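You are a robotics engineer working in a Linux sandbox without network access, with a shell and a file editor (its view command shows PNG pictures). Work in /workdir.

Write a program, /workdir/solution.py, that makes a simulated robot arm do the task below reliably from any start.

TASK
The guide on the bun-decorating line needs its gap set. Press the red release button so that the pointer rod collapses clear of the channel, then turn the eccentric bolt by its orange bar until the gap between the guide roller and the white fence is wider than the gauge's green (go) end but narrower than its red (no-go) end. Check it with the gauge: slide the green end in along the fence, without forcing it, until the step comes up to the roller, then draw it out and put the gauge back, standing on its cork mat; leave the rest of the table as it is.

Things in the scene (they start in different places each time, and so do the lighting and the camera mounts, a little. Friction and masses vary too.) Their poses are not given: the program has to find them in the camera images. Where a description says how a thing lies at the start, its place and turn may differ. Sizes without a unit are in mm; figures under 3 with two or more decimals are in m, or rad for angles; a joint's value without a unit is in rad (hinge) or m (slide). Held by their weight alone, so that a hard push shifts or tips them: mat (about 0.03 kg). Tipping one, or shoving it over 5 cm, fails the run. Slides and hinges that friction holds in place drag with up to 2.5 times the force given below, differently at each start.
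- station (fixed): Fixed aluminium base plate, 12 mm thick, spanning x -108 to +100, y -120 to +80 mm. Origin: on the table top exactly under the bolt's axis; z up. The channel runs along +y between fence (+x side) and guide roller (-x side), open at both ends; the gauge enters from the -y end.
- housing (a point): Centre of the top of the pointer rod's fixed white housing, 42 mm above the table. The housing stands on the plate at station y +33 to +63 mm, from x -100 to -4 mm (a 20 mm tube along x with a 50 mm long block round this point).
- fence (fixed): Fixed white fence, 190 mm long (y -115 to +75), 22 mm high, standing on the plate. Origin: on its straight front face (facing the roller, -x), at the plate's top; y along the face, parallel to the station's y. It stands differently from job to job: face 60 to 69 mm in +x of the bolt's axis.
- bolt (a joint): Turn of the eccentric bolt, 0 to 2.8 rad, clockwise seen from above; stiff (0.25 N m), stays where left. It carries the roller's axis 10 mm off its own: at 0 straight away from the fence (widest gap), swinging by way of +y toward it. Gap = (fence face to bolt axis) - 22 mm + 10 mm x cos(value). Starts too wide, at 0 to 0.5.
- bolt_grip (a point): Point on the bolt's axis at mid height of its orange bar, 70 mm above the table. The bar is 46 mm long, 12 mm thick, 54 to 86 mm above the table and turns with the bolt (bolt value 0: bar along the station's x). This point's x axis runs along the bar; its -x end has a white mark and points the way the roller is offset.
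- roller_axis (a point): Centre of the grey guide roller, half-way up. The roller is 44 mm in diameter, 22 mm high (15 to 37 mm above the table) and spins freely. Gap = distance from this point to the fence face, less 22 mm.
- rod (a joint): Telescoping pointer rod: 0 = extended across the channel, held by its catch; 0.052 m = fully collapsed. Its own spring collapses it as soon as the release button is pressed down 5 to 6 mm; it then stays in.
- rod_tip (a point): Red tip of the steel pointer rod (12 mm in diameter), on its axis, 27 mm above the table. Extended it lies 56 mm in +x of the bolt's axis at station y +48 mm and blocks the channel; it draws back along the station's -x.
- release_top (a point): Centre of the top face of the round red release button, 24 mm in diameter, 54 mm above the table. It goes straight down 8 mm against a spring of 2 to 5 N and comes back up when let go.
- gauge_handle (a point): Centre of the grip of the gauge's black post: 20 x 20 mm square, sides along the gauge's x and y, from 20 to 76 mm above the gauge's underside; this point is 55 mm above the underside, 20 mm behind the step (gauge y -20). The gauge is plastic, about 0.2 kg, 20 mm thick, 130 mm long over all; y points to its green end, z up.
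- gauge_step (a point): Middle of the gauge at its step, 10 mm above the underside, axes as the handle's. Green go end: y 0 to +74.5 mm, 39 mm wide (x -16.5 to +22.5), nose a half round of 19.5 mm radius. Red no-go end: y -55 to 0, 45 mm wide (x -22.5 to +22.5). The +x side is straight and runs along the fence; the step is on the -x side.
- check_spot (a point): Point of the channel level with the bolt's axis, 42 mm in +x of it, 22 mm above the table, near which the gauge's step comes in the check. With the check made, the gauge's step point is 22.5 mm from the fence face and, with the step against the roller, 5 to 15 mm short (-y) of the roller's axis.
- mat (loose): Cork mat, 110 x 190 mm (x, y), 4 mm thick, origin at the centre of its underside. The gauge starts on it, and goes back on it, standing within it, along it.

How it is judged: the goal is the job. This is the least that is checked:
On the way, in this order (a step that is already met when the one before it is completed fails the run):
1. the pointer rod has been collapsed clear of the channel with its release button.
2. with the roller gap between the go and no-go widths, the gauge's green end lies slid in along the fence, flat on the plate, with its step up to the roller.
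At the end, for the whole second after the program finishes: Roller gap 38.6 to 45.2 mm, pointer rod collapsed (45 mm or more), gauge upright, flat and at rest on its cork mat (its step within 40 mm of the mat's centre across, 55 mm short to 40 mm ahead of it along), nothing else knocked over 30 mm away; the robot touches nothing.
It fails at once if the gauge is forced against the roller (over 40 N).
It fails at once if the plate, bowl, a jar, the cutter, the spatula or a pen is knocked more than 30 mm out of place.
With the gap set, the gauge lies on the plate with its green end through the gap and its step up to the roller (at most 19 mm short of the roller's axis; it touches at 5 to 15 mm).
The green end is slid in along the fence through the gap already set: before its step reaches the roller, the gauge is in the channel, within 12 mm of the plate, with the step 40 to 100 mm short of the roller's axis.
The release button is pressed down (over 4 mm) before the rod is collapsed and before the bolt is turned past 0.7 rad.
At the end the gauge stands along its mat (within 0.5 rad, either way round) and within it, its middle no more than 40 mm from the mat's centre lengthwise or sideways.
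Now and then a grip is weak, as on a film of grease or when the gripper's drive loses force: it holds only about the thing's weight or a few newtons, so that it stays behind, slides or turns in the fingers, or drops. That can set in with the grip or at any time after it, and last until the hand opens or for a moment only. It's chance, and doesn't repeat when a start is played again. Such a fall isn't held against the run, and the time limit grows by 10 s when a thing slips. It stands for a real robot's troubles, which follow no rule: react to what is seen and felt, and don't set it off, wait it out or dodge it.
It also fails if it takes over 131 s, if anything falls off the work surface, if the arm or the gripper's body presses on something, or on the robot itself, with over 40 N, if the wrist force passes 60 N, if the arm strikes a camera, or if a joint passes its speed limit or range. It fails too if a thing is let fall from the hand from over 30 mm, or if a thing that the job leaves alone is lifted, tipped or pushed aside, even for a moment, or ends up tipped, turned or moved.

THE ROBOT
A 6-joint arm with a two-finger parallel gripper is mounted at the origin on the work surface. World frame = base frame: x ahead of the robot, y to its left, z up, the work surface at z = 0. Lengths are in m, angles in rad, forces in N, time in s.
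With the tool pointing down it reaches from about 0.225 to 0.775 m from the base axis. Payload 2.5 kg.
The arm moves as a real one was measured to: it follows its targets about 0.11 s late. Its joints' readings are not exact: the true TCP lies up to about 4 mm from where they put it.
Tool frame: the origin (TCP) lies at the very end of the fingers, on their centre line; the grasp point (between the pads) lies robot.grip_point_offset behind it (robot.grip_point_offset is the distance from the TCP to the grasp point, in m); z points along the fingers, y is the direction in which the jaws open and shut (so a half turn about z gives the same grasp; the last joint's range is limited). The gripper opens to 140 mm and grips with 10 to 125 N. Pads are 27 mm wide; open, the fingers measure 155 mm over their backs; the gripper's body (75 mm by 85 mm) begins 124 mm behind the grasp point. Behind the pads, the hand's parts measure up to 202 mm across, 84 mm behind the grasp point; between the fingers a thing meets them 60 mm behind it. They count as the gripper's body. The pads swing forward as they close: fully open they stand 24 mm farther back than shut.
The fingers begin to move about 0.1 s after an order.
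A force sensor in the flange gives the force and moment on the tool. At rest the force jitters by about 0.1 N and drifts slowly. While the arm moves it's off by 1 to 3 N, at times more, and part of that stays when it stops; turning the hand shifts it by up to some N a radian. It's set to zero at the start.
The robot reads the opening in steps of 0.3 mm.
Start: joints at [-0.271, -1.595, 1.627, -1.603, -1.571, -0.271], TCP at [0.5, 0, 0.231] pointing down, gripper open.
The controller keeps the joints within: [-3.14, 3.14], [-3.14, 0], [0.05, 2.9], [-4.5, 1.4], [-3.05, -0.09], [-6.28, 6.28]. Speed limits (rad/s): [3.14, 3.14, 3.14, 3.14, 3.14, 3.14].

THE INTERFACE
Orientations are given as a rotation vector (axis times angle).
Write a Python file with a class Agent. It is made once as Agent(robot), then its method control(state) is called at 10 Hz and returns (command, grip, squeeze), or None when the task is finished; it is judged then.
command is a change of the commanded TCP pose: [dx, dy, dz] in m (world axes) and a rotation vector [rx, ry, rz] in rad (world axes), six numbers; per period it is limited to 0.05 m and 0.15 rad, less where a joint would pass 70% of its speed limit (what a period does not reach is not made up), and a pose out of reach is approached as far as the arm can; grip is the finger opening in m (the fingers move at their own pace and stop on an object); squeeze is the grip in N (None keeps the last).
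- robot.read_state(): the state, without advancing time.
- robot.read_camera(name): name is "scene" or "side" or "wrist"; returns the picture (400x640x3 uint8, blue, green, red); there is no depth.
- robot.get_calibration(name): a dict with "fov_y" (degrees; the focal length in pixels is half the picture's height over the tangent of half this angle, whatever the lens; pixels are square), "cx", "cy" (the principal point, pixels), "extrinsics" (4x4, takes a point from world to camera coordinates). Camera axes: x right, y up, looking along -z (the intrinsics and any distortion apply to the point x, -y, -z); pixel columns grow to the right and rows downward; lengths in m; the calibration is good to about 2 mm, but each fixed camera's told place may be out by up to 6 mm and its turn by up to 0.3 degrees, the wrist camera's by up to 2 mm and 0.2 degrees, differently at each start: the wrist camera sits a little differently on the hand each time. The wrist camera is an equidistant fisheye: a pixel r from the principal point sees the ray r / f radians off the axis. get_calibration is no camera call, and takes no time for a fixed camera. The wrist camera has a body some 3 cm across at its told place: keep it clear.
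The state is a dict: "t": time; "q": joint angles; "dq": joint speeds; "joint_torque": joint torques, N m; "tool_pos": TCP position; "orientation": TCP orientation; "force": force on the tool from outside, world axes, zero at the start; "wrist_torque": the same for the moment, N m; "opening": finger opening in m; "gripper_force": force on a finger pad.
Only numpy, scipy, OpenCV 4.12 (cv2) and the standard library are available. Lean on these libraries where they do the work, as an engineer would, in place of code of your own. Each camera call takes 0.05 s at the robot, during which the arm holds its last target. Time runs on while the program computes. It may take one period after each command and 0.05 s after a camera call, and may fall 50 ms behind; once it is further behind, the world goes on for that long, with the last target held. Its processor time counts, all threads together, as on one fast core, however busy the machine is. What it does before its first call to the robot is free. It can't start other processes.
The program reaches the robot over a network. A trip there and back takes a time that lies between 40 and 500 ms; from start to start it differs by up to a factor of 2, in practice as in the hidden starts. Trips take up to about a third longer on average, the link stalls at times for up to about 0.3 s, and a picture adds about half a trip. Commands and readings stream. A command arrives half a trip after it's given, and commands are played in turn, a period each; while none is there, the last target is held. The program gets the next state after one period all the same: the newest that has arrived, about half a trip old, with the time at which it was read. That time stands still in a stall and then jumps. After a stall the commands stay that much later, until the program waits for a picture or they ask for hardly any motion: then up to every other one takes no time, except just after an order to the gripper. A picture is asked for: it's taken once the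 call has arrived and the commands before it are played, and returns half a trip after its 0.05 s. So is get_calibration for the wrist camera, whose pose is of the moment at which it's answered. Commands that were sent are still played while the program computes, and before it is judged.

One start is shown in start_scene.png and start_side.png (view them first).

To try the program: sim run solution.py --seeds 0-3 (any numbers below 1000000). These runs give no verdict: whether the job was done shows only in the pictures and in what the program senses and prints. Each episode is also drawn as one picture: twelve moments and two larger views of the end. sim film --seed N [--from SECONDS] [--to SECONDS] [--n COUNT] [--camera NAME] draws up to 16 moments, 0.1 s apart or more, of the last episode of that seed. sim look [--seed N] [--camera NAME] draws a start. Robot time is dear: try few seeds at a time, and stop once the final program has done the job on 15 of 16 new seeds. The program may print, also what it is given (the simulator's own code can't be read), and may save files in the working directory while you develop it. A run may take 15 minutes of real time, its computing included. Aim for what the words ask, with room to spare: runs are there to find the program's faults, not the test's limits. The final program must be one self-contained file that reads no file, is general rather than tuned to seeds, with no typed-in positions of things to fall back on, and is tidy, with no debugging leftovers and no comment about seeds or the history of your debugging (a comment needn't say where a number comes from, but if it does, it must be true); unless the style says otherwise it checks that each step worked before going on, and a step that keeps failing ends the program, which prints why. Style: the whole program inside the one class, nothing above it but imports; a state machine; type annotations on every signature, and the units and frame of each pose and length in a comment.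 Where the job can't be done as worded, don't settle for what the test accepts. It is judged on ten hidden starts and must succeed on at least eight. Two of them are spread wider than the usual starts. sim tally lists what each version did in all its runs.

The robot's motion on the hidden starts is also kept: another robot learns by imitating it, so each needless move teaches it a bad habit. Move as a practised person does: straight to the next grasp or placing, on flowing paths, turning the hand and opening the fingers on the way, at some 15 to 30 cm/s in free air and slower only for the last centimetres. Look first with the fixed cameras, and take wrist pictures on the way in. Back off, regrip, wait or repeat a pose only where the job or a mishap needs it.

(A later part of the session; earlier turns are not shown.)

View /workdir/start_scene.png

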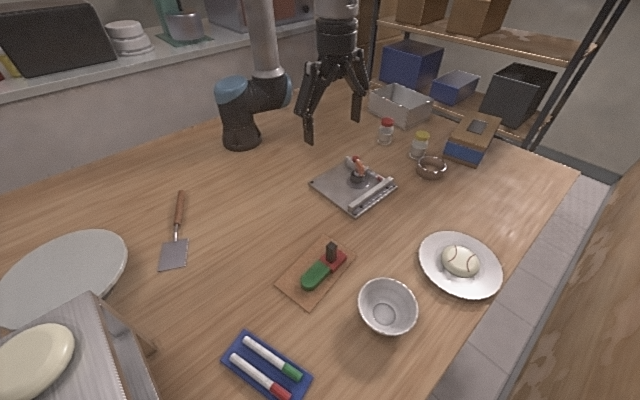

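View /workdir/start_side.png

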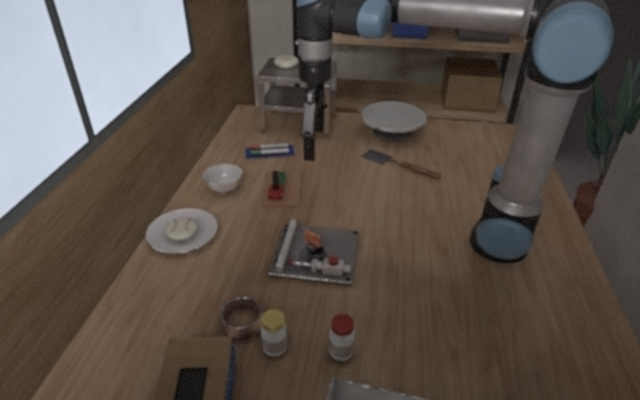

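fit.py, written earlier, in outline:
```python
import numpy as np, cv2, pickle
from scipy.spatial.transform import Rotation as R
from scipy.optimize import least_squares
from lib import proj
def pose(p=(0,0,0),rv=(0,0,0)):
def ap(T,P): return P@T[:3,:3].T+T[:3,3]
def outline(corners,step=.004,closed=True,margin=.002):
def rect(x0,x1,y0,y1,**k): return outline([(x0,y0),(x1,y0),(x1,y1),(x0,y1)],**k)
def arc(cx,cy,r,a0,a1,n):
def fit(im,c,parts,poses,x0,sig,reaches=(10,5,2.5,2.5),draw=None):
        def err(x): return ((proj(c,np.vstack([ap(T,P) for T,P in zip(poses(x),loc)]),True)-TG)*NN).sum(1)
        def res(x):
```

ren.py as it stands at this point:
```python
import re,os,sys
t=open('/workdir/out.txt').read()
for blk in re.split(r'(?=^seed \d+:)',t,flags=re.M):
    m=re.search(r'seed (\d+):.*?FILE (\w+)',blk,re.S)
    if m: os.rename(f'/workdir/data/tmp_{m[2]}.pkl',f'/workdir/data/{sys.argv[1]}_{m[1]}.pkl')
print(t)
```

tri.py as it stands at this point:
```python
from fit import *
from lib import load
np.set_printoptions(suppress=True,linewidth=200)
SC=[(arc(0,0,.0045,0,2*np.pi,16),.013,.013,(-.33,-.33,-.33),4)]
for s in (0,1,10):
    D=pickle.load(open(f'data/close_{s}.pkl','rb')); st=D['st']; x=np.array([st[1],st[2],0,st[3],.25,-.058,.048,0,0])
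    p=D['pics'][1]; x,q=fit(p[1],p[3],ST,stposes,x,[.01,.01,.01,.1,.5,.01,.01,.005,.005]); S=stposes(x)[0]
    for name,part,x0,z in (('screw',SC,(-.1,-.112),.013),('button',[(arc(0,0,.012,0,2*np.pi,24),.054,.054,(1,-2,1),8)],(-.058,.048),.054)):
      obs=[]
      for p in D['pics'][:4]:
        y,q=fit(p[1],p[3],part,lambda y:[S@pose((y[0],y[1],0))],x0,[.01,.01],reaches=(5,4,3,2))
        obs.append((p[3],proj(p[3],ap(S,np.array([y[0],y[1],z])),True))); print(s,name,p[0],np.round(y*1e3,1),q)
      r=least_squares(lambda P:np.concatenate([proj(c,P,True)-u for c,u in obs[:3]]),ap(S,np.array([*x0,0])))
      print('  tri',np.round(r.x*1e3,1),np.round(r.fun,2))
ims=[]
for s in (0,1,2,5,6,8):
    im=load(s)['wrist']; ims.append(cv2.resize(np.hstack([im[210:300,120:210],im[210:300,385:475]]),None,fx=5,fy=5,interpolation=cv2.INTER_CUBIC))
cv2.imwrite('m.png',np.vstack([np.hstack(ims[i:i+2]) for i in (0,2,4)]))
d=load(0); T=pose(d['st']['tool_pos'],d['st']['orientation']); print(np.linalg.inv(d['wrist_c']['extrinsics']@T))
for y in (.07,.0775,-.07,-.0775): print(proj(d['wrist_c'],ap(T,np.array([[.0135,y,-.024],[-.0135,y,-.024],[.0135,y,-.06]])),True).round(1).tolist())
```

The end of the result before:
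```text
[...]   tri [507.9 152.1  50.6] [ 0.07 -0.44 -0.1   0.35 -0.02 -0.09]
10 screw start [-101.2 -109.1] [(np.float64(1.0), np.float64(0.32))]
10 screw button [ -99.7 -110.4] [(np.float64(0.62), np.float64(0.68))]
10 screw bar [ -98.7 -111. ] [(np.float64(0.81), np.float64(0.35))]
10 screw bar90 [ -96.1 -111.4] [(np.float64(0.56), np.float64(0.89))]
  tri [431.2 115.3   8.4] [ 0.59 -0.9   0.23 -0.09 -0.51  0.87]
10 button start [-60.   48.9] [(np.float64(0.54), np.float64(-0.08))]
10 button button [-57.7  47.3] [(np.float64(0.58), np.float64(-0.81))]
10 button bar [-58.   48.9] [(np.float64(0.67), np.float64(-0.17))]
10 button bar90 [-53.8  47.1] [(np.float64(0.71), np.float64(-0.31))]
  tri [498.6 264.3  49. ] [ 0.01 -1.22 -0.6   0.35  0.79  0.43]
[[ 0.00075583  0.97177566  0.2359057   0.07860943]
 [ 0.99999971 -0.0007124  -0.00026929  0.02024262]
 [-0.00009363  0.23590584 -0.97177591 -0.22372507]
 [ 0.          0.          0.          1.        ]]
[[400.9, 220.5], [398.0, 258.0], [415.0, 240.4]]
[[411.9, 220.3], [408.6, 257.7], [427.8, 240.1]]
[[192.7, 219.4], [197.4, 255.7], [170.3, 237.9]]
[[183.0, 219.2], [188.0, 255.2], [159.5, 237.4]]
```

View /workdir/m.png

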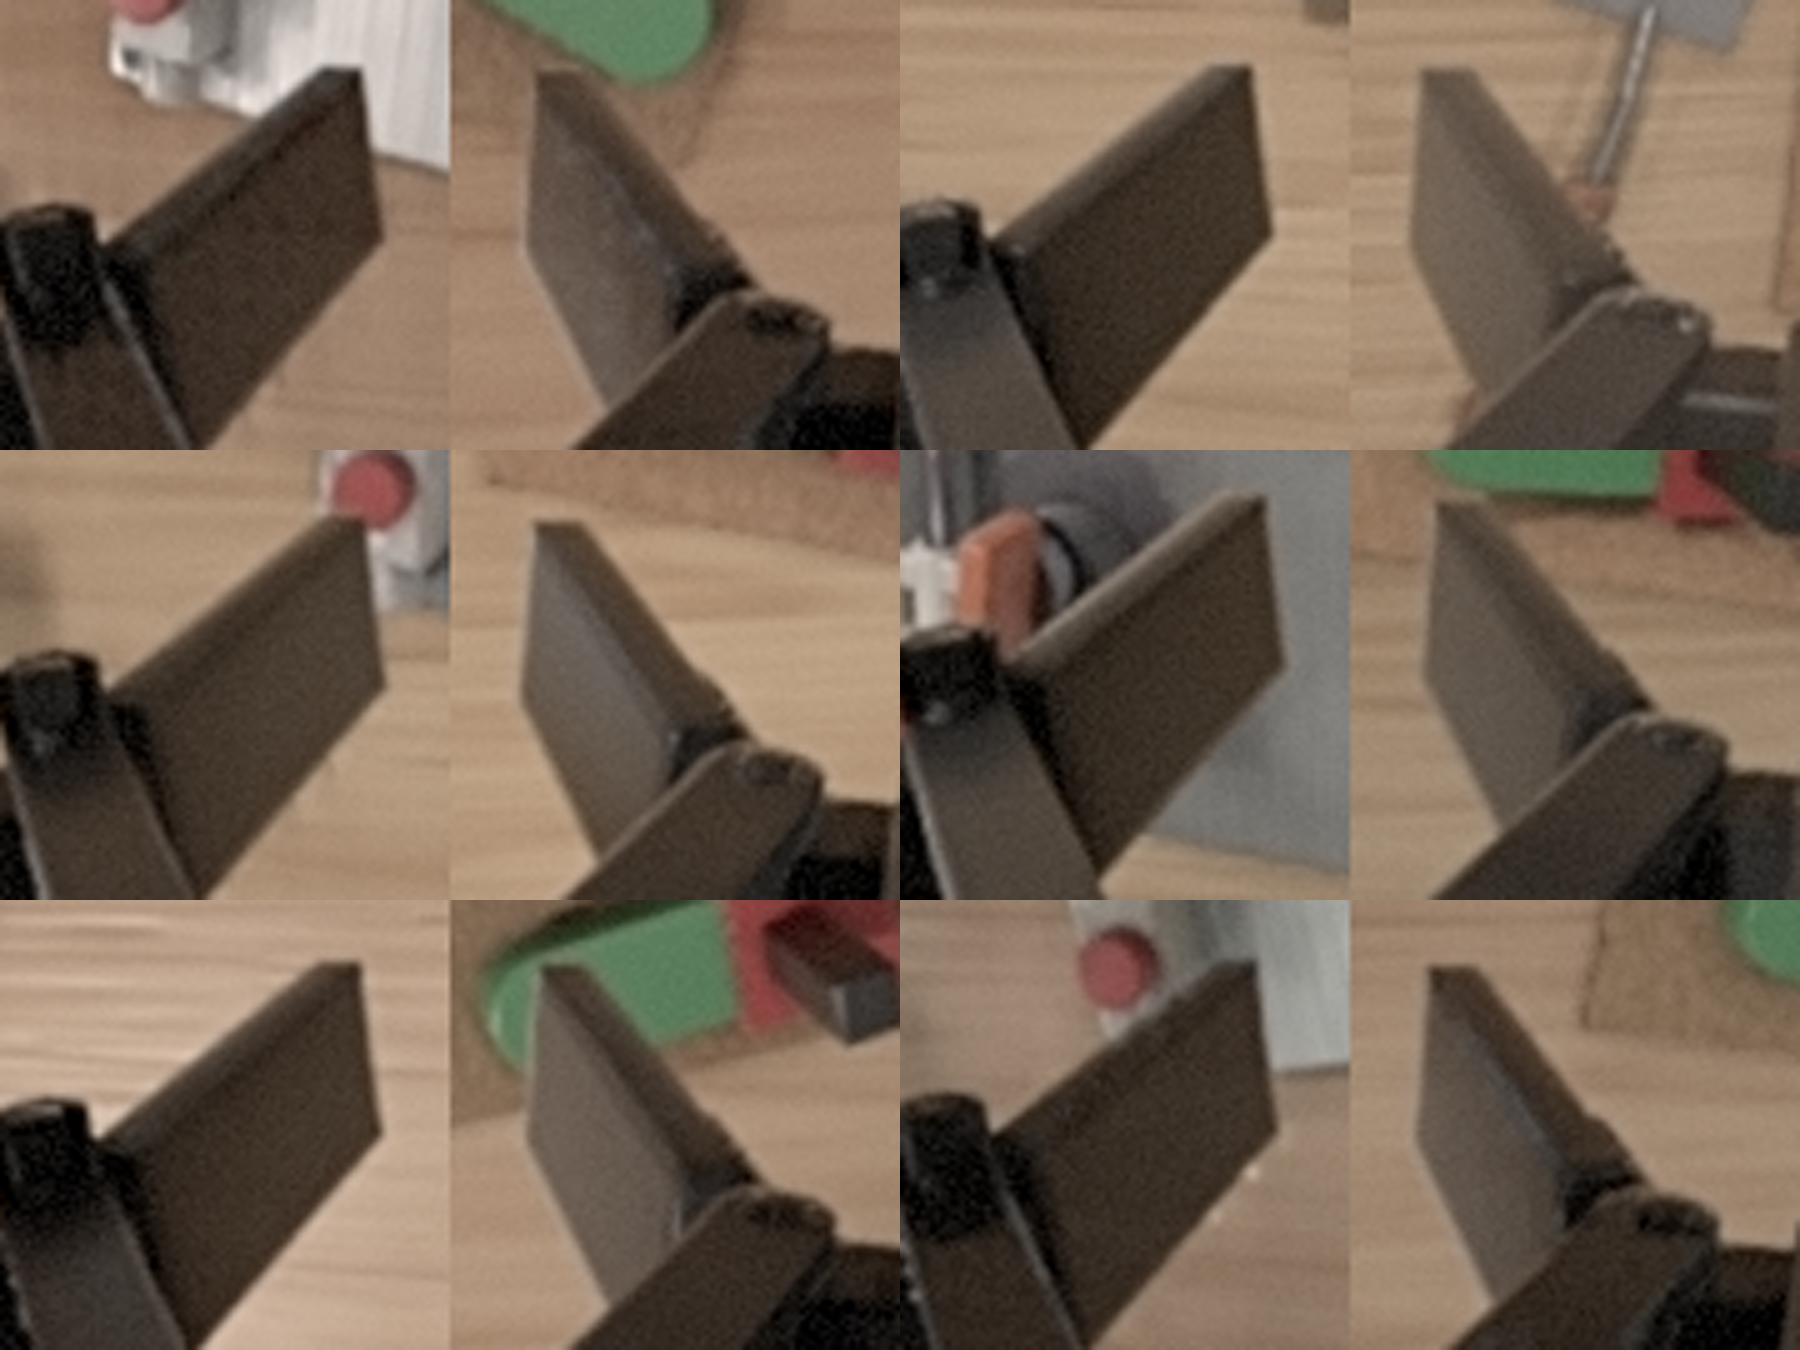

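```bash
cd /workdir; python3 -c "import matplotlib; print(matplotlib.__version__)"; cat > fence.py <<'E'
from fit import *
np.set_printoptions(suppress=True,linewidth=200)
cv=np.full((900,1500,3),255,np.uint8)
for k,s in enumerate((0,1,10)):
    D=pickle.load(open(f'data/close_{s}.pkl','rb')); st=D['st']; x=np.array([st[1],st[2],0,st[3],.25,-.058,.048,0,0])
    for j,p in enumerate(D['pics'][1:4]):
        x[7:]=0
        x,q=fit(p[1],p[3],ST,stposes,x,[.01,.01,.01,.1,.5,.01,.01,.005,.005]); S=stposes(x)[0]
        xs=np.arange(.045,.105,.00025); X,Y=np.meshgrid(xs,np.arange(-.105,.02,.001))
        uv=proj(p[3],ap(S,np.dstack([X,Y,X*0+.034])),True).astype(np.float32)
        pr=np.median(cv2.remap(p[1].astype(np.float32),uv[...,0],uv[...,1],cv2.INTER_CUBIC).mean(2),0)
        cv2.polylines(cv,[np.c_[(xs-.045)*25000,300*k+299-pr*1.2].astype(np.int32)],False,[(255,0,0),(0,0,255),(0,160,0)][j])
        g=np.gradient(pr); print(s,p[0],xs[g.argmax()]*1e3,xs[g.argmin()]*1e3)
for m in range(45,105,5): cv2.line(cv,((m-45)*25,0),((m-45)*25,900),(200,200,200)); cv2.putText(cv,str(m),((m-45)*25,15),0,.5,(0,0,0))
cv2.imwrite('m.png',cv)
for l in D['log'][:45]: print(round(l['t'],2),np.round(l['tool_pos']*1e3,2),np.round(l['force'],1),round(l['opening']*1e3,1),round(l['gripper_force'],1))
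E
python3 fence.py
```

View /workdir/m.png

```text
0 button 91.50000000000004 83.50000000000003
0 bar 67.50000000000001 83.25000000000003
0 bar90 62.250000000000014 83.75000000000003
1 button 92.25000000000004 94.25000000000004
1 bar 96.25000000000004 98.25000000000004
1 bar90 89.75000000000004 92.00000000000004
10 button 62.000000000000014 80.75000000000003
10 bar 64.25000000000001 81.00000000000003
10 bar90 60.250000000000014 81.00000000000003
0.0 [500.01   0.01 231.2 ] [0. 0. 0.] 140.0 0.0
3.31 [500.01   0.01 231.2 ] [ 0.2 -0.1 -0.1] 140.0 0.0
3.41 [500.01   0.01 231.2 ] [ 0.1  0.1 -0. ] 140.0 0.0
3.51 [500.01   0.01 231.2 ] [-0.  -0.1  0.1] 140.0 0.0
3.62 [500.01   0.01 231.2 ] [0.2 0.3 0.1] 140.0 0.0
3.72 [500.02   0.23 231.11] [ 0.3 -0.5  0.2] 140.0 0.0
3.81 [500.     1.06 230.73] [ 0.4 -0.5  0. ] 121.7 0.0
3.91 [500.01   3.28 229.74] [-0.1 -0.7 -0.1] 97.0 0.0
3.96 [500.     5.18 228.89] [ 0.3 -0.4  0.2] 84.4 0.0
4.06 [499.96  10.91 226.34] [-0.4 -0.6 -0.4] 59.3 0.0
4.19 [499.88  22.06 221.37] [ 0.1 -0.3  0.3] 26.1 0.0
4.32 [499.76  35.52 215.38] [-1.2  0.6  0.2] 0.3 0.0
4.42 [499.65  48.06 209.79] [-0.2 -1.4  0.2] 0.0 0.0
4.51 [499.55  60.74 204.14] [-1.  -1.5  0.3] 0.0 0.0
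4.61 [499.41  75.59 197.53] [ 0.5 -0.8 -0.8] 0.0 0.0
4.71 [499.27  90.33 190.93] [ 0.1 -1.  -1.2] 0.0 0.0
4.8 [499.15 105.01 184.42] [-0.5 -0.9  0.9] 0.0 0.0
4.8 [499.15 105.01 184.42] [-0.5 -0.9  0.9] 0.0 0.0
4.8 [499.15 105.01 184.42] [-0.5 -0.9  0.9] 0.0 0.0
5.09 [498.64 154.08 162.56] [-0.1 -0.4 -0.7] 0.0 0.0
5.22 [498.41 171.96 154.59] [-0.3 -0.9  0.2] 0.0 0.0
5.28 [498.24 179.85 151.05] [-0.1  0.7 -1.2] 0.0 0.0
5.28 [498.2  180.76 150.63] [-0.9 -0.5 -0.4] 0.0 0.0
5.38 [498.24 192.95 145.28] [ 0.5 -0.7 -0.6] 0.0 0.0
5.54 [497.96 215.65 135.13] [-0.8 -0.4 -0.7] 0.0 0.0
5.71 [497.68 237.18 125.52] [ 0.8 -0.   0.1] 0.0 0.0
5.8 [497.55 247.24 121.03] [-0.6 -0.  -0.5] 0.0 0.0
5.9 [497.43 256.49 116.9 ] [-0.1  1.5 -0.3] 0.0 0.0
7.1 [497.28 272.04 110.  ] [-0.8  0.8 -0. ] 0.0 0.0
7.21 [497.28 272.04 110.  ] [-0.5  0.2  0.1] 0.0 0.0
7.31 [497.27 272.03 110.  ] [-0.4  0.4  0.1] 0.0 0.0
7.4 [497.28 272.04 110.  ] [-0.5  0.6  0.3] 0.0 0.0
7.51 [497.73 271.52 110.05] [-1.1  0.6  0.6] 0.0 0.0
7.61 [500.69 268.3  110.35] [-1.8  1.3 -0.2] 20.3 0.0
7.72 [507.44 260.95 111.  ] [-0.7  0.2  0.4] 47.5 0.0
7.82 [516.53 251.01 111.87] [-0.4  0.6 -0.1] 49.8 0.0
7.91 [526.35 240.22 112.75] [-1.1 -0.3  0.5] 49.8 0.0
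8.01 [536.31 229.22 113.76] [-0.6 -0.9 -0.2] 49.8 0.0
9.19 [550.   214.   114.99] [-0.2  0.8  0.6] 49.8 0.0
9.31 [550.   214.   114.99] [-0.3  0.5  0.6] 49.8 0.0
9.4 [550.   213.99 114.99] [-0.1  0.4  0.5] 49.8 0.0
9.5 [550.   213.99 114.99] [-0.2  0.4  0.7] 49.8 0.0
9.59 [550. 214. 115.] [-0.1  0.5  0.7] 49.8 0.0
9.69 [550. 214. 115.] [-0.5  0.4  0.6] 49.8 0.0
9.79 [550.   213.99 114.99] [-0.4  0.2  0.7] 49.8 0.0
Traceback (most recent call last):
  File "<string>", line 1, in <module>
    import matplotlib; print(matplotlib.__version__)
    ^^^^^^^^^^^^^^^^^
ModuleNotFoundError: No module named 'matplotlib'
```

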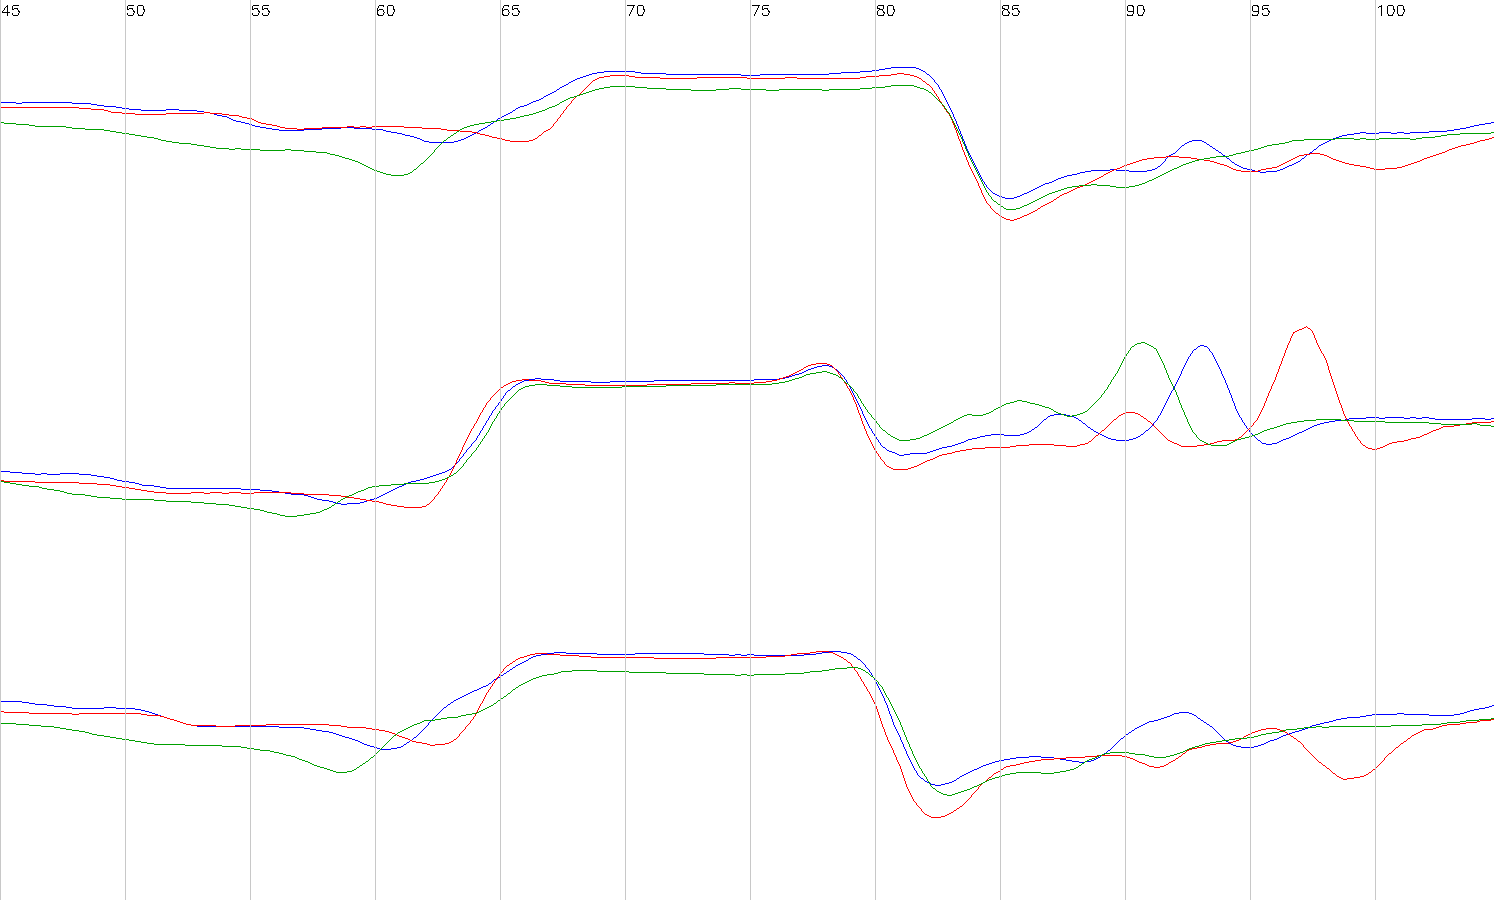

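```bash
cd /workdir; cat > solution.py <<'E'
from typing import Any, Callable, Generator, NamedTuple, Optional, Sequence

import cv2
import numpy as np
from scipy.optimize import least_squares
from scipy.signal.windows import tukey


class Agent:
    """Sets the guide's roller gap and checks it with the go / no-go gauge.

    A state machine: each state is a generator that yields one command a period and returns the
    name of the next state.

    Lengths are in m, angles in rad, forces in N, times in s. A "pose" is a 4x4 matrix from the
    thing's own frame to the world. A "hand" is (x, y, z, yaw, tilt x, tilt y) of the TCP in the
    world; the hand frame is the tool frame turned over, z up and the camera on its +x side.
    """

    Command = tuple[np.ndarray, float, float]
    Steps = Generator[Command, None, Any]

    class View(NamedTuple):
        image: np.ndarray  # blue, green, red as float32
        pose: np.ndarray  # camera to world
        focal: float  # pixels
        centre: np.ndarray  # principal point, pixels
        fisheye: bool

    class Part(NamedTuple):
        edges: np.ndarray  # n x 4 x 3, own frame: point (m), tangent, the two faces' normals
        cue: tuple[float, float, float]  # blue, green, red weights; higher inside than outside

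    class Leg(NamedTuple):
        hand: np.ndarray  # where the leg ends, world
        speed: float = 0.27  # m/s
        overlap: float = 0.0  # s by which it begins before the legs ahead of it end
        turn_rate: float = 1.3  # rad/s

    class Failure(Exception):
        """A step that keeps failing."""

    PERIOD = 0.1  # s
    TRIES = 4

    # Station frame, m.
    PLATE = (-0.108, 0.100, -0.120, 0.080)  # x from, x to, y from, y to
    PLATE_TOP = 0.012
    FENCE_TOP = 0.034
    FENCE_WIDTH = 0.016
    BUTTON = (-0.058, 0.048, 0.054)  # centre of its top
    ROD_TIP = (0.050, 0.048, 0.030)  # on the red tip while the rod is out
    ROLLER_RADIUS = 0.022
    THROW = 0.010  # roller's axis off the bolt's

    # Gauge frame (origin on the underside, under the step), m.
    POST_Y = -0.020
    MIDDLE_Y = 0.010
    HALF_WIDTH = 0.0225
    GRIP_Z = 0.036  # TCP above the underside
    MAT_TOP = 0.004  # above the table

    GAP = 0.042  # m, half-way between go and no-go
    HOVER_Z = 0.105  # m, TCP above the table for wrist pictures
    CARRY_Z = 0.045  # m, gauge's underside above the table

    ORANGE, GREY, RED, GREEN, DARK = (-1, 0, 1), (1, 0, -1), (1, -2, 1), (-1, 2, -1), (-0.33, -0.33, -0.33)

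    def __init__(self, robot: Any) -> None:
        self.robot = robot
        self.state: dict[str, Any] = {}
        self.hand = np.zeros(6)  # as commanded, world
        self.grip = 0.14  # commanded opening, m
        self.squeeze = 40.0  # N
        self.attempts: dict[str, int] = {}
        self.wrist: Optional[Agent.View] = None  # wrist camera, its pose in the hand frame
        self.station = np.eye(4)  # pose
        self.gauge = np.eye(4)  # pose
        self.mat = np.eye(4)  # pose
        self.held = np.eye(4)  # gauge frame to hand frame
        self.bolt = 0.25  # rad
        self.fence = 0.0  # face, m along the station's x
        self._build_models()
        self.steps = self._run()

    def control(self, state: dict[str, Any]) -> Optional[Command]:
        self.state = state
        return next(self.steps, None)

    def _run(self) -> Steps:
        self.hand = self._hand_of(self._measured())
        for name in ("survey", "press_button", "turn_bolt", "pick", "insert"):
            print(name, self.state["t"])
            yield from getattr(self, "_" + name)()

    # ------------------------------------------------------------------ states

    def _survey(self) -> Steps:
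        views = [self._fixed_view(name) for name in ("scene", "side")]
        self._calibrate_wrist()
        self.station = self._search_station(views)
        self.gauge = self._search_gauge(views[:1])
        yield from self._hold(1)

    def _press_button(self) -> Steps:
        self.grip = 0.0
        yield from self._glide(self.Leg(self._over_station(*self.BUTTON[:2], self.HOVER_Z, -self.bolt)))
        view = yield from self._look()
        self._fit_station(view, (14, 8, 4, 2.5))
        x, y, z = self.BUTTON
        yield from self._glide(self.Leg(self._over_station(x, y, z + 0.004, -self.bolt), 0.15),
                               self.Leg(self._over_station(x, y, z - 0.004, -self.bolt), 0.012, 0.3))
        yield from self._hold(6)
        f0 = self.state["force"][2]
        for i in range(20):
            yield self._command(self.hand - [0, 0, 0.0007, 0, 0, 0])
            yield from self._hold(5)
            if self.state["force"][2] - f0 > 10:
                break

    def _turn_bolt(self) -> Steps:
        yield from self._glide(self.Leg(self._raised(self.HOVER_Z)),
                               self.Leg(self._over_station(0, 0, self.HOVER_Z, -self.bolt), overlap=0.35), grip=(0.3, 0.04))
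        view = yield from self._look()
        self._fit_station(view)
        self._measure_fence(view)
        goal = np.arccos((self.GAP + self.ROLLER_RADIUS - self.fence) / self.THROW)
        yield from self._glide(self.Leg(self._over_station(0, 0, 0.058, -self.bolt), 0.15))
        self.grip, self.squeeze = 0.0, 80.0
        yield from self._hold(12)
        yield from self._glide(self.Leg(self._over_station(0, 0, 0.058, -goal), turn_rate=0.8))
        yield from self._hold(8)
        self.grip = 0.05
        yield from self._hold(3)
        yield from self._glide(self.Leg(self._raised(self.HOVER_Z), 0.15))
        view = yield from self._look()
        self.bolt = goal
        self._fit_station(view)
        print("goal", goal, self.bolt)

    def _pick(self) -> Steps:
        grasp = self._pose((0, self.POST_Y, self.GRIP_Z))
        hover = self._hand_of(self.gauge @ grasp)
        hover[2] = self.HOVER_Z
        yield from self._glide(self.Leg(hover))
        view = yield from self._look()
        self._fit_gauge(view, (14, 8, 4, 2.5))
        hand = self._hand_of(self.gauge @ grasp)
        hand[4:] = 0
        yield from self._glide(self.Leg(hand, 0.15))
        self.grip, self.squeeze = 0.0, 50.0
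        yield from self._hold(10)
        self.held = np.linalg.inv(grasp)
        self.start = hand

    def _insert(self) -> Steps:
        roller_y = self.THROW * np.sin(self.bolt)

        def spot(off: float, short: float, z: float) -> np.ndarray:
            hand = self._hand_of(self.station @ self._pose((self.fence - self.HALF_WIDTH - off, roller_y - short, z)) @ np.linalg.inv(self.held))
            hand[4:] = 0
            return hand
        yield from self._glide(self.Leg(self._raised(self.CARRY_Z + self.GRIP_Z), 0.15), self.Leg(spot(0.005, 0.09, self.CARRY_Z), overlap=0.25))
        view = yield from self._look()
        self._fit_station(view)
        self._measure_fence(view)
        self.gauge = self._measured() @ self.held
        self._fit_gauge(view)
        self.held = np.linalg.inv(self._measured()) @ self.gauge
        print("held", np.round(self.held, 4))
        yield from self._glide(self.Leg(spot(0.004, 0.09, self.PLATE_TOP + 0.004), 0.1))
        yield from self._hold(6)
        f0 = self.state["force"][2]
        for i in range(20):
            yield self._command(self.hand - [0, 0, 0.0007, 0, 0, 0])
            yield from self._hold(5)
            if self.state["force"][2] - f0 > 8:
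                break
        z = self.hand[2] + 0.0015
        def level(hand: np.ndarray) -> np.ndarray:
            hand[2] = z
            return hand
        yield from self._glide(self.Leg(level(spot(0.001, 0.08, 0)), 0.03), self.Leg(level(spot(0.001, 0.016, 0)), 0.04, 0.3))
        yield from self._hold(6)
        f0 = self.state["force"]
        for i in range(20):
            yield self._command(level(spot(0.001, 0.016 - 0.0007 * (i + 1), 0)))
            yield from self._hold(5)
            if np.linalg.norm(self.state["force"] - f0) > 6:
                print("touch at", 16 - 0.7 * (i + 1))
                break
        view = yield from self._look()
        yield from self._glide(self.Leg(level(spot(0.001, 0.09, 0)), 0.1))
        yield from self._glide(self.Leg(self._raised(self.CARRY_Z + self.GRIP_Z), 0.15), self.Leg(self.start + [0, 0, 0.04, 0, 0, 0], overlap=0.25), self.Leg(self.start, 0.1, 0.2))
        self.grip = 0.05
        yield from self._hold(3)
        yield from self._glide(self.Leg(self._raised(self.HOVER_Z), 0.15))
        view = yield from self._look()

    # ------------------------------------------------------------------ motion

    def _command(self, hand: np.ndarray) -> Command:
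        """The command that moves the commanded hand to `hand` (world) in one period."""
        turn = self._pose_of(hand)[:3, :3] @ self._pose_of(self.hand)[:3, :3].T
        change = np.r_[hand[:3] - self.hand[:3], cv2.Rodrigues(turn)[0].ravel()]
        self.hand = np.array(hand)
        return change, self.grip, self.squeeze

    def _hold(self, periods: int) -> Steps:
        for _ in range(periods):
            yield self._command(self.hand)

    def _plan(self, legs: Sequence[Leg]) -> np.ndarray:
        """One hand (world) a period. The legs are smooth strokes, summed where they overlap."""
        moves, start = np.zeros((0, 6)), self.hand
        for leg in legs:
            change, start = leg.hand - start, leg.hand
            cruise = max(np.linalg.norm(change[:3]) / leg.speed, np.linalg.norm(change[3:]) / leg.turn_rate, 0.1)
            ramp = min(0.35, cruise)
            count = int(np.ceil((cruise + ramp) / self.PERIOD))
            share = tukey(2 * count + 1, 2 * ramp / (cruise + ramp))[1::2]
            first = max(0, len(moves) - round(leg.overlap / self.PERIOD))
            moves = np.pad(moves, ((0, max(0, first + count - len(moves))), (0, 0)))
            moves[first:first + count] += np.outer(share / share.sum(), change)
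        return self.hand + np.cumsum(moves, axis=0)

    def _glide(self, *legs: Leg, grip: Optional[tuple[float, float]] = None) -> Steps:
        for index, hand in enumerate(self._plan(legs)):
            if grip and index * self.PERIOD >= grip[0]:
                self.grip = grip[1]
            yield self._command(hand)

    def _raised(self, z: float) -> np.ndarray:
        """The commanded hand at height z (m, world)."""
        return np.r_[self.hand[:2], z, self.hand[3:]]

    def _over_station(self, x: float, y: float, z: float, yaw: float) -> np.ndarray:
        """The upright hand at a point (m) and yaw (rad) of the station frame."""
        return np.r_[self._hand_of(self.station @ self._pose((x, y, z), (0, 0, yaw)))[:4], 0, 0]

    # ------------------------------------------------------------------ geometry

    @staticmethod
    def _pose(shift: Sequence[float] = (0, 0, 0), turn: Sequence[float] = (0, 0, 0)) -> np.ndarray:
        """The pose with a shift (m) and a rotation vector (rad)."""
        pose = np.eye(4)
        pose[:3, :3] = cv2.Rodrigues(np.array(turn, float))[0]
        pose[:3, 3] = shift
        return pose

    @staticmethod
    def _apply(pose: np.ndarray, points: Any) -> np.ndarray:
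        return np.asarray(points) @ pose[:3, :3].T + pose[:3, 3]

    def _pose_of(self, hand: np.ndarray) -> np.ndarray:
        return self._pose(hand[:3], (hand[4], hand[5], 0)) @ self._pose(turn=(0, 0, hand[3]))

    def _hand_of(self, pose: np.ndarray) -> np.ndarray:
        """Inverse of _pose_of. The yaw is taken within half a turn of -pi/2, where the bolt leaves the hand."""
        axis = np.array([-pose[1, 2], pose[0, 2], 0.0])
        sine = np.linalg.norm(axis)
        tilt = axis * np.arctan2(sine, pose[2, 2]) / max(sine, 1e-12)
        upright = self._pose(turn=-tilt) @ pose
        yaw = np.arctan2(upright[0, 0], -upright[1, 0]) - np.pi / 2
        return np.r_[pose[:3, 3], yaw, tilt[:2]]

    def _measured(self) -> np.ndarray:
        """Pose of the hand frame by the newest state."""
        return self._pose(self.state["tool_pos"], self.state["orientation"]) @ self._pose(turn=(np.pi, 0, 0))

    # ------------------------------------------------------------------ cameras

    def _view(self, name: str, image: np.ndarray) -> View:
        told = self.robot.get_calibration(name)
        focal = image.shape[0] / 2 / np.tan(np.radians(told["fov_y"]) / 2)
        return self.View(self._smooth(image), np.linalg.inv(told["extrinsics"]), focal,
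                         np.array([told["cx"], told["cy"]]), name == "wrist")

    def _fixed_view(self, name: str) -> View:
        return self._view(name, self.robot.read_camera(name))

    @staticmethod
    def _smooth(image: np.ndarray) -> np.ndarray:
        return cv2.GaussianBlur(image.astype(np.float32), (0, 0), 0.7)

    def _look(self) -> Steps:
        """Lets the arm settle and returns the wrist camera's view."""
        yield from self._hold(2)
        image = self.robot.read_camera("wrist")
        self.state = self.robot.read_state()
        return self.wrist._replace(image=self._smooth(image), pose=self._measured() @ self.wrist.pose)

    def _calibrate_wrist(self) -> None:
        """Finds where the wrist camera sits on the hand from the open fingers' outlines."""
        view = self._fixed_view("wrist")
        view = view._replace(pose=np.linalg.inv(self._measured()) @ view.pose)
        shift, _ = self._fit(view, self.pads, lambda x: [self._pose(x)] * 2, np.zeros(3), [0.002] * 3, (6, 3, 2))
        print("wrist", np.round(shift * 1e3, 2), _)
        self.wrist = view._replace(pose=self._pose(-shift) @ view.pose)

    def _project(self, view: View, points: np.ndarray) -> np.ndarray:
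        """Pixels of points (m) given in the frame of the view's pose."""
        local = (points - view.pose[:3, 3]) @ view.pose[:3, :3]
        across, depth = local[..., :2] * (1, -1), -local[..., 2:]
        if view.fisheye:
            radius = np.linalg.norm(across, axis=-1, keepdims=True) + 1e-12
            return view.centre + view.focal * across * np.arctan2(radius, depth) / radius
        return view.centre + view.focal * across / np.maximum(depth, 1e-3)

    @staticmethod
    def _sample(image: np.ndarray, pixels: np.ndarray, border: int = cv2.BORDER_REPLICATE) -> np.ndarray:
        return cv2.remap(image, pixels.astype(np.float32), None, cv2.INTER_LINEAR, borderMode=border)

    # ------------------------------------------------------------------ coarse search

    CELL = 0.005  # m

    @staticmethod
    def _colours(image: np.ndarray) -> dict[str, np.ndarray]:
        """How far each pixel is grey, red, green or orange, from 0 to 1, whatever its brightness."""
        blue, green, red = cv2.split(cv2.log(image + 4))
        warm, yellow = red - green, green - blue
        ramps = {"grey": (0.28 - cv2.magnitude(warm, yellow)) / 0.14,
                 "red": (warm - np.maximum(yellow, 0) - 0.15) / 0.25,
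                 "green": (np.minimum(-warm, yellow) - 0.03) / 0.15,
                 "orange": np.minimum((warm - 0.25) / 0.2, (yellow - 0.08) / 0.12)}
        return {name: np.clip(ramp, 0, 1) for name, ramp in ramps.items()}

    def _kernels(self, boxes: Sequence[tuple[Sequence[float], float]]) -> list[np.ndarray]:
        """For each yaw, a kernel of weighted boxes (x from, x to, y from, y to; m, own frame)."""
        size = int(np.ceil(max(np.hypot(np.abs(box[:2]).max(), np.abs(box[2:]).max()) for box, _ in boxes) / self.CELL))
        u, v = np.mgrid[-size:size + 1, -size:size + 1] * self.CELL
        kernels = []
        for yaw in self.yaws:
            x, y = np.cos(yaw) * u + np.sin(yaw) * v, np.cos(yaw) * v - np.sin(yaw) * u
            masks = [np.clip(0.5 + np.minimum.reduce([x - b[0], b[1] - x, y - b[2], b[3] - y]) / self.CELL, 0, 1) for b, _ in boxes]
            kernels.append(sum(mask * weight / mask.sum() for mask, (_, weight) in zip(masks, boxes)).astype(np.float32))
        return kernels

    def _search(self, views: Sequence[View], pattern: Sequence[tuple[str, float, list[np.ndarray]]]) -> tuple[np.ndarray, float]:
        """Best pose on the table, and its score, for a pattern of (colour, height in m, kernels)."""
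        colours = [self._colours(view.image) for view in views]
        maps = [np.mean([self._sample(c[colour], self._project(view, self.table + (0, 0, z)), cv2.BORDER_CONSTANT)
                         for c, view in zip(colours, views)], axis=0) for colour, z, _ in pattern]
        scores = np.array([sum(cv2.filter2D(m, -1, kernels[k], borderType=cv2.BORDER_CONSTANT)
                               for m, (_, _, kernels) in zip(maps, pattern)) for k in range(len(self.yaws))])
        k, i, j = np.unravel_index(scores.argmax(), scores.shape)
        return self._pose(self.table[i, j], (0, 0, self.yaws[k])), float(scores[k, i, j])

    def _search_station(self, views: Sequence[View]) -> np.ndarray:
        pose, score = self._search(views, self.station_pattern)
        print("station", np.round(self._hand_of(pose)[:4], 3), score)
        return pose

    def _search_gauge(self, views: Sequence[View]) -> np.ndarray:
        pose, score = self._search(views, self.gauge_pattern)
        print("gauge", np.round(self._hand_of(pose)[:4], 3), score)
        return self._pose((0, 0, self.MAT_TOP)) @ pose

    # ------------------------------------------------------------------ outline fitting

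    @staticmethod
    def _prism(corners: Any, z_from: float, z_to: float, spacing: float, hidden: Sequence[int] = ()) -> np.ndarray:
        """Edge samples, `spacing` apart, of an upright convex prism (m; corners anticlockwise).

        The sides that start at the `hidden` corners are left out.
        """
        corners, up = np.c_[corners, np.zeros(len(corners))], np.array([0.0, 0.0, 1.0])
        sides = np.roll(corners, -1, axis=0) - corners
        normals = np.cross(sides, up) / np.linalg.norm(sides, axis=1, keepdims=True)
        lines = []
        for k in set(range(len(corners))) - set(hidden):
            lines.append((corners[k] + z_to * up, sides[k], normals[k], up))
            lines.append((corners[k] + z_from * up, sides[k], normals[k], -up))
            if (k - 1) % len(corners) not in hidden and z_to > z_from:
                lines.append((corners[k] + z_from * up, (z_to - z_from) * up, normals[k], normals[k - 1]))
        edges = []
        for start, along, first, second in lines:
            length = np.linalg.norm(along)
            count = max(1, int(length / spacing))
            edges += [(start + along * (n + 1) / (count + 1), along / length, first, second) for n in range(count)]
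        return np.array(edges)

    def _build_models(self) -> None:
        """Outlines and colour patterns of the things, each in its own frame (m)."""
        def box(x0: float, x1: float, y0: float, y1: float) -> np.ndarray:
            return np.array([(x0, y0), (x1, y0), (x1, y1), (x0, y1)])

        def arc(x: float, y: float, radius: float, angles: np.ndarray) -> np.ndarray:
            return np.c_[x + radius * np.cos(angles), y + radius * np.sin(angles)]

        plate, (x, y, z) = np.array(self.PLATE), self.BUTTON
        outward = np.array([-1, 1, -1, 1])
        self.station_parts = [
            self.Part(self._prism(box(*plate), 0, self.PLATE_TOP, 0.007), self.GREY),
            self.Part(self._prism(arc(x, y, 0.012, np.arange(16) * np.pi / 8), z - 0.004, z, 0.005), self.RED),
            self.Part(self._prism(box(-0.023, 0.023, -0.006, 0.006), 0.054, 0.086, 0.0025), self.ORANGE)]
        nose = np.r_[[(-0.0165, 0), (0.0225, 0)], arc(0.003, 0.055, 0.0196, np.linspace(0, np.pi, 17))]
        red = box(-0.0225, 0.0225, -0.055, 0)
        self.gauge_parts = [
            self.Part(self._prism(nose, 0, 0.02, 0.003, hidden=[0]), self.GREEN),
            self.Part(self._prism(red, 0, 0.02, 0.003, hidden=[2]), self.RED),
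            self.Part(self._prism(red, 0.02, 0.02, 0.003, hidden=[0, 1, 3]), self.RED),
            self.Part(self._prism(box(-0.01, 0.01, -0.03, -0.01), 0.02, 0.076, 0.003), self.DARK)]
        pads = [self._prism(box(-0.0135, 0.0135, y, y + 0.0075), 0.024, 0.06, 0.002) for y in (0.07, -0.0775)]
        self.pads = [self.Part(edges[edges[:, 0, 2] < 0.055], self.DARK) for edges in pads]

        x_grid, y_grid = np.mgrid[0.15:0.9:self.CELL, -0.6:0.6:self.CELL]
        self.table = np.dstack([x_grid, y_grid, 0 * x_grid])  # world
        self.yaws = np.radians(np.arange(-180, 180, 5))
        spot = 0.008 * outward
        self.station_pattern = [
            ("grey", 0.01, self._kernels([(plate, 3.0), (plate + 0.02 * outward, -3.0)])),
            ("red", z, self._kernels([(spot + (x, x, y, y), 0.5)])),
            ("orange", 0.07, self._kernels([(spot, 0.5)]))]
        ends = {"green": np.array([-0.0165, 0.0225, 0, 0.07]), "red": np.array([-0.0225, 0.0225, -0.055, 0])}
        self.gauge_pattern = [(colour, 0.02, self._kernels([(end, 1.5), (end + 0.012 * outward, -1.0)]))
                              for colour, end in ends.items()]

    def _find_edges(self, view: View, part: Part, pose: np.ndarray, reach: float) -> tuple[np.ndarray, np.ndarray, np.ndarray, int]:
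        """Looks `reach` pixels to both sides of a part's outline for the sharpest fall of its cue.

        Returns the points found (m, own frame), their pixels, their outward normals in the
        picture and the number of points looked for.
        """
        sight = self._apply(np.linalg.inv(pose), view.pose[:3, 3]) - part.edges[:, 0]
        facing = np.einsum("nkj,nj->nk", part.edges[:, 2:], sight) > 0
        points, tangents, first, second = part.edges[facing[:, 0] != facing[:, 1]].transpose(1, 0, 2)
        pixels, ahead, outside = (self._project(view, self._apply(pose, points + 1e-4 * step))
                                  for step in (0, tangents, first + second + 1e-3 * first))
        along = (ahead - pixels) / np.linalg.norm(ahead - pixels, axis=1, keepdims=True)
        normals = along[:, ::-1] * (1, -1)
        normals *= np.sign(np.sum(normals * (outside - pixels), axis=1, keepdims=True))
        offsets = np.arange(-reach - 1, reach + 1.1, 0.5)
        across = pixels[:, None] + offsets[:, None] * normals[:, None]
        profile = sum(self._sample(view.image, across + k * along[:, None]) for k in (-1, 0, 1)) @ part.cue / 3
        fall = profile[:, :-2] - profile[:, 2:]
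        peak = fall[:, 1:-1].argmax(axis=1) + 1
        before, top, after = (fall[np.arange(len(fall)), peak + k] for k in (-1, 0, 1))
        offset = offsets[peak + 1] + 0.25 * (before - after) / np.minimum(before - 2 * top + after, -1e-6)
        found = (top > 4) & (top >= before) & (top >= after)
        return points[found], (pixels + offset[:, None] * normals)[found], normals[found], len(points)

    def _fit(self, view: View, parts: Sequence[Part], poses: Callable[[np.ndarray], list[np.ndarray]],
             guess: np.ndarray, spread: Sequence[float], reaches: Sequence[float]) -> tuple[np.ndarray, list[float]]:
        """Fits the parameters that pose the parts to their outlines in a view.

        Returns them, and the share of each part's outline that was seen where the fit puts it.
        """
        def misses(x: np.ndarray) -> list[np.ndarray]:
            return [np.sum((self._project(view, self._apply(pose, points)) - pixels) * normals, axis=1)
                    for pose, (points, pixels, normals, _) in zip(poses(x), edges)]

        def residuals(x: np.ndarray) -> np.ndarray:
            miss, scale = np.concatenate(misses(x)), max(0.6, reach / 4)
            return np.r_[np.sign(miss) * scale * np.sqrt(np.log1p((miss / scale) ** 2)) / 0.7, (x - guess) / spread]

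        x = guess
        for reach in reaches:
            edges = [self._find_edges(view, part, pose, reach) for part, pose in zip(parts, poses(x))]
            x = least_squares(residuals, x, x_scale=spread, max_nfev=5).x
        return x, [float(np.sum(np.abs(miss) < 1.5) / found[3]) for miss, found in zip(misses(x), edges)]

    def _fit_station(self, view: View, reaches: Sequence[float] = (8, 4, 2.5)) -> bool:
        """Refines the station's pose and the bolt's angle."""
        def poses(x: np.ndarray) -> list[np.ndarray]:
            station = self._pose(x[:3], (x[4], x[5], 0)) @ self._pose(turn=(0, 0, x[3]))
            return [station, station, station @ self._pose(turn=(0, 0, -x[6]))]

        guess = np.r_[self._hand_of(self.station)[:4], 0, 0, self.bolt]
        x, seen = self._fit(view, self.station_parts, poses, guess, (0.01, 0.01, 0.005, 0.1, 0.002, 0.002, 0.3), reaches)
        print("fit station", np.round(x * 1e3, 1), np.round(seen, 2))
        self.station, self.bolt = poses(x)[0], float(x[6])
        return True

    def _fit_gauge(self, view: View, reaches: Sequence[float] = (8, 4, 2.5)) -> bool:
        def poses(x: np.ndarray) -> list[np.ndarray]:
            return [self.gauge @ self._pose(x[:3], x[3:])] * len(self.gauge_parts)

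        x, seen = self._fit(view, self.gauge_parts, poses, np.zeros(6), (0.01, 0.01, 0.005, 0.02, 0.02, 0.1), reaches)
        self.gauge = poses(x)[0]
        print("fit gauge", np.round(self._hand_of(self.gauge) * 1e3, 1), np.round(seen, 2))
        return True

    def _measure_fence(self, view: View) -> None:
        """Finds the fence's face as the first of the two edges of its top."""
        step = 0.0001  # m
        y, x = np.mgrid[-0.105:0.065:0.002, 0.058:0.071 + self.FENCE_WIDTH:step]
        pixels = self._project(view, self._apply(self.station, np.dstack([x, y, 0 * x + self.FENCE_TOP])))
        grey = self._sample(view.image, pixels).mean(axis=2)
        slope = np.abs(np.median(cv2.Sobel(cv2.GaussianBlur(grey, (0, 0), 3, sigmaY=1), -1, 1, 0), axis=0))
        width = round(self.FENCE_WIDTH / step)
        self.fence = float(x[0, np.argmax(np.sqrt(slope[:-width]) + np.sqrt(slope[width:]))])
        print("fence", self.fence)
E
cat > wrap.py <<'E'

import pickle as _pk, hashlib as _hl
_Base=Agent
class _Rob:
    def __init__(s,r,a): s.r=r; s.a=a; s.grip_point_offset=r.grip_point_offset
    def read_state(s): return s.r.read_state()
    def get_calibration(s,n):
        c=s.r.get_calibration(n); s.a.D['cal'][n]=c; return c
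    def read_camera(s,n):
        im=s.r.read_camera(n); a=s.a
        a.D['pics'].append(dict(name=n,im=im,st=s.r.read_state(),station=a.station.copy(),gauge=a.gauge.copy(),held=a.held.copy(),bolt=a.bolt,fence=a.fence,mat=a.mat.copy(),hand=a.hand.copy(),phase=getattr(a,'phase','')))
        return im
class Agent(_Base):
    def __init__(s,robot):
        s.D=dict(pics=[],log=[],cal={}); super().__init__(_Rob(robot,s))
    def control(s,st):
        try: out=super().control(st)
        except Exception:
            import traceback; print(traceback.format_exc()); out=None
        s.D['log'].append((st,s.hand.copy(),s.grip,getattr(s,'phase',''),s.station.copy()))
        if out is None:
            h=_hl.md5(s.D['pics'][0]['im'].tobytes()).hexdigest()[:6]
            _pk.dump(s.D,open(f'/workdir/data/tmp_{h}.pkl','wb')); print('FILE',h)
        return out
E
cat > go.sh <<'E'
#!/bin/bash
cd /workdir; cat solution.py wrap.py $3 > dev.py; sim run dev.py --seeds $1 > out.txt; python3 ren.py $2
E
chmod +x go.sh
cat > off.py <<'E'
import numpy as np, pickle, cv2, time
from solution import Agent
np.set_printoptions(suppress=True,linewidth=200)
class Fake:
    def __init__(s,d): s.d=d
    def read_camera(s,n): return s.d[n]
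    def get_calibration(s,n): return s.d[n+'_c']
A=Agent(None)
def start(s):
    d=pickle.load(open(f'data/start_{s}.pkl','rb')); A.robot=Fake(d); A.state=d['st']; return d
def wv(im,st):
    A.state=st; return A.wrist._replace(image=A._smooth(im),pose=A._measured()@A.wrist.pose)
E
python3 - <<'E'
from off import *
for s in range(12):
    start(s); t=time.time(); next(A._survey()); print(time.time()-t)
for s in (0,1,10):
    start(s); next(A._survey()); A.bolt=.25
    D=pickle.load(open(f'data/close_{s}.pkl','rb'))
    for p in D['pics'][1:4]:
        v=wv(p[1],p[2]); t=time.time(); A._fit_station(v,(14,8,4,2.5)); A._measure_fence(v); print(time.time()-t)
    p=D['pics'][4]; A._fit_gauge(wv(p[1],p[2]),(14,8,4,2.5))
E
```

```text
wrist [ 0.25 -0.51  3.12] [0.6041666666666666, 0.6666666666666666]
station [ 0.51   0.18   0.    -0.262] 1.1121160984039307
gauge [ 0.48 -0.12  0.   -3.84] 1.6090919971466064
1.1256752014160156
wrist [-2.45  1.6   1.91] [0.6666666666666666, 0.6041666666666666]
station [0.58  0.115 0.    0.262] 1.5331685543060303
gauge [ 0.4   -0.36   0.    -3.142] 1.6725218296051025
1.075099229812622
wrist [-3.1  -0.13  1.65] [0.6666666666666666, 0.6041666666666666]
station [ 0.505  0.11   0.    -0.175] 1.1670044660568237
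gauge [ 0.475 -0.225  0.    -0.087] 1.6830236911773682
1.030289888381958
wrist [-1.71  0.21  2.92] [0.625, 0.6041666666666666]
station [0.535 0.05  0.    0.087] 1.4119489192962646
gauge [ 0.495 -0.265  0.     0.262] 1.6483416557312012
1.0938720703125
wrist [-1.41  0.08  0.56] [0.6666666666666666, 0.5625]
station [ 0.515  0.185  0.    -0.175] 1.2501499652862549
gauge [ 0.455 -0.12   0.     0.   ] 1.5692646503448486
0.9800229072570801
wrist [-0.95 -0.43  1.55] [0.5833333333333334, 0.6041666666666666]
station [ 0.42   0.25   0.    -0.087] 1.2440648078918457
gauge [ 0.46 -0.2   0.    0.  ] 1.6409403085708618
0.9729018211364746
wrist [-1.8  -0.32  3.57] [0.625, 0.6041666666666666]
station [ 0.63   0.025  0.    -0.087] 1.0924488306045532
gauge [ 0.44  -0.19   0.     0.349] 1.58001708984375
0.968402624130249
wrist [-2.04  0.59  2.6 ] [0.6458333333333334, 0.6041666666666666]
station [ 0.525  0.155  0.    -0.087] 1.1854432821273804
gauge [ 0.515 -0.24   0.     0.   ] 1.654592514038086
1.0653295516967773
wrist [-2.37  0.74  2.26] [0.625, 0.6041666666666666]
station [0.505 0.17  0.    0.175] 1.0280641317367554
gauge [ 0.45  -0.3    0.    -0.087] 1.6405566930770874
1.0269379615783691
wrist [-1.53 -0.71  2.33] [0.6458333333333334, 0.6041666666666666]
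station [0.495 0.09  0.    0.175] 1.2640433311462402
gauge [ 0.5   -0.295  0.    -0.087] 1.6984214782714844
1.0251364707946777
wrist [-2.81  1.59  0.91] [0.6666666666666666, 0.6041666666666666]
station [ 0.55   0.215  0.    -0.175] 1.0203242301940918
gauge [ 0.545 -0.14   0.     0.   ] 1.4351656436920166
1.0254685878753662
wrist [-0.28 -0.61  1.64] [0.6666666666666666, 0.6041666666666666]
station [ 0.48   0.16   0.    -0.262] 1.2553006410598755
gauge [ 0.43  -0.32   0.     0.175] 1.6585476398468018
0.9926795959472656
wrist [ 0.25 -0.51  3.12] [0.6041666666666666, 0.6666666666666666]
station [ 0.51   0.18   0.    -0.262] 1.1121160984039307
gauge [ 0.48 -0.12  0.   -3.84] 1.6090919971466064
fit station [ 510.   173.5   -8.  -232.6    0.5   -0.7  490.5] [0.9  0.61 0.57]
fence 0.0678
0.06061220169067383
fit station [ 510.1  173.8   -6.6 -237.9   -3.3    1.4  409.3] [0.75 0.56 0.99]
fence 0.0678
0.06131148338317871
fit station [ 512.9  174.3   -7.7 -237.4   -1.9    2.3  466.5] [0.82 0.61 0.76]
fence 0.0675
0.05902719497680664
fit gauge [  476.8  -114.5    -5.3 -3676.2    28.5    27.2] [0.71 0.86 1.   0.68]
wrist [-2.45  1.6   1.91] [0.6666666666666666, 0.6041666666666666]
station [0.58  0.115 0.    0.262] 1.5331685543060303
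gauge [ 0.4   -0.36   0.    -3.142] 1.6725218296051025
fit station [577.  117.6  -7.3 228.9   1.3   2.6 -15.1] [0.9  0.89 0.66]
fence 0.0639
0.06006431579589844
fit station [576.9 117.3  -7.1 229.5   1.5   0.8  89.4] [0.72 0.44 0.97]
fence 0.0636
0.07533407211303711
fit station [576.8 116.2  -8.1 228.4  -0.5   0.1  86.2] [0.6  0.56 0.79]
fence 0.064
0.06722831726074219
fit gauge [  381.9  -358.9    -2.8 -3044.8    36.8    12.4] [0.91 0.86 1.   0.53]
wrist [-2.81  1.59  0.91] [0.6666666666666666, 0.6041666666666666]
station [ 0.55   0.215  0.    -0.175] 1.0203242301940918
gauge [ 0.545 -0.14   0.     0.   ] 1.4351656436920166
fit station [ 549.8  205.1   -7.3 -168.    -1.5   -0.2   20.5] [0.93 0.78 0.85]
fence 0.0648
0.05901908874511719
fit station [ 549.7  205.    -6.6 -166.8   -2.7    0.1   93.8] [0.73 0.39 1.  ]
fence 0.06470000000000001
0.05901837348937988
fit station [ 548.4  204.    -7.5 -169.6   -2.9    0.8   82.3] [0.86 0.78 0.84]
fence 0.0651
0.05829596519470215
fit gauge [ 540.9 -140.6   -7.4  -68.    36.5   27.9] [0.71 0.84 1.   0.85]
```

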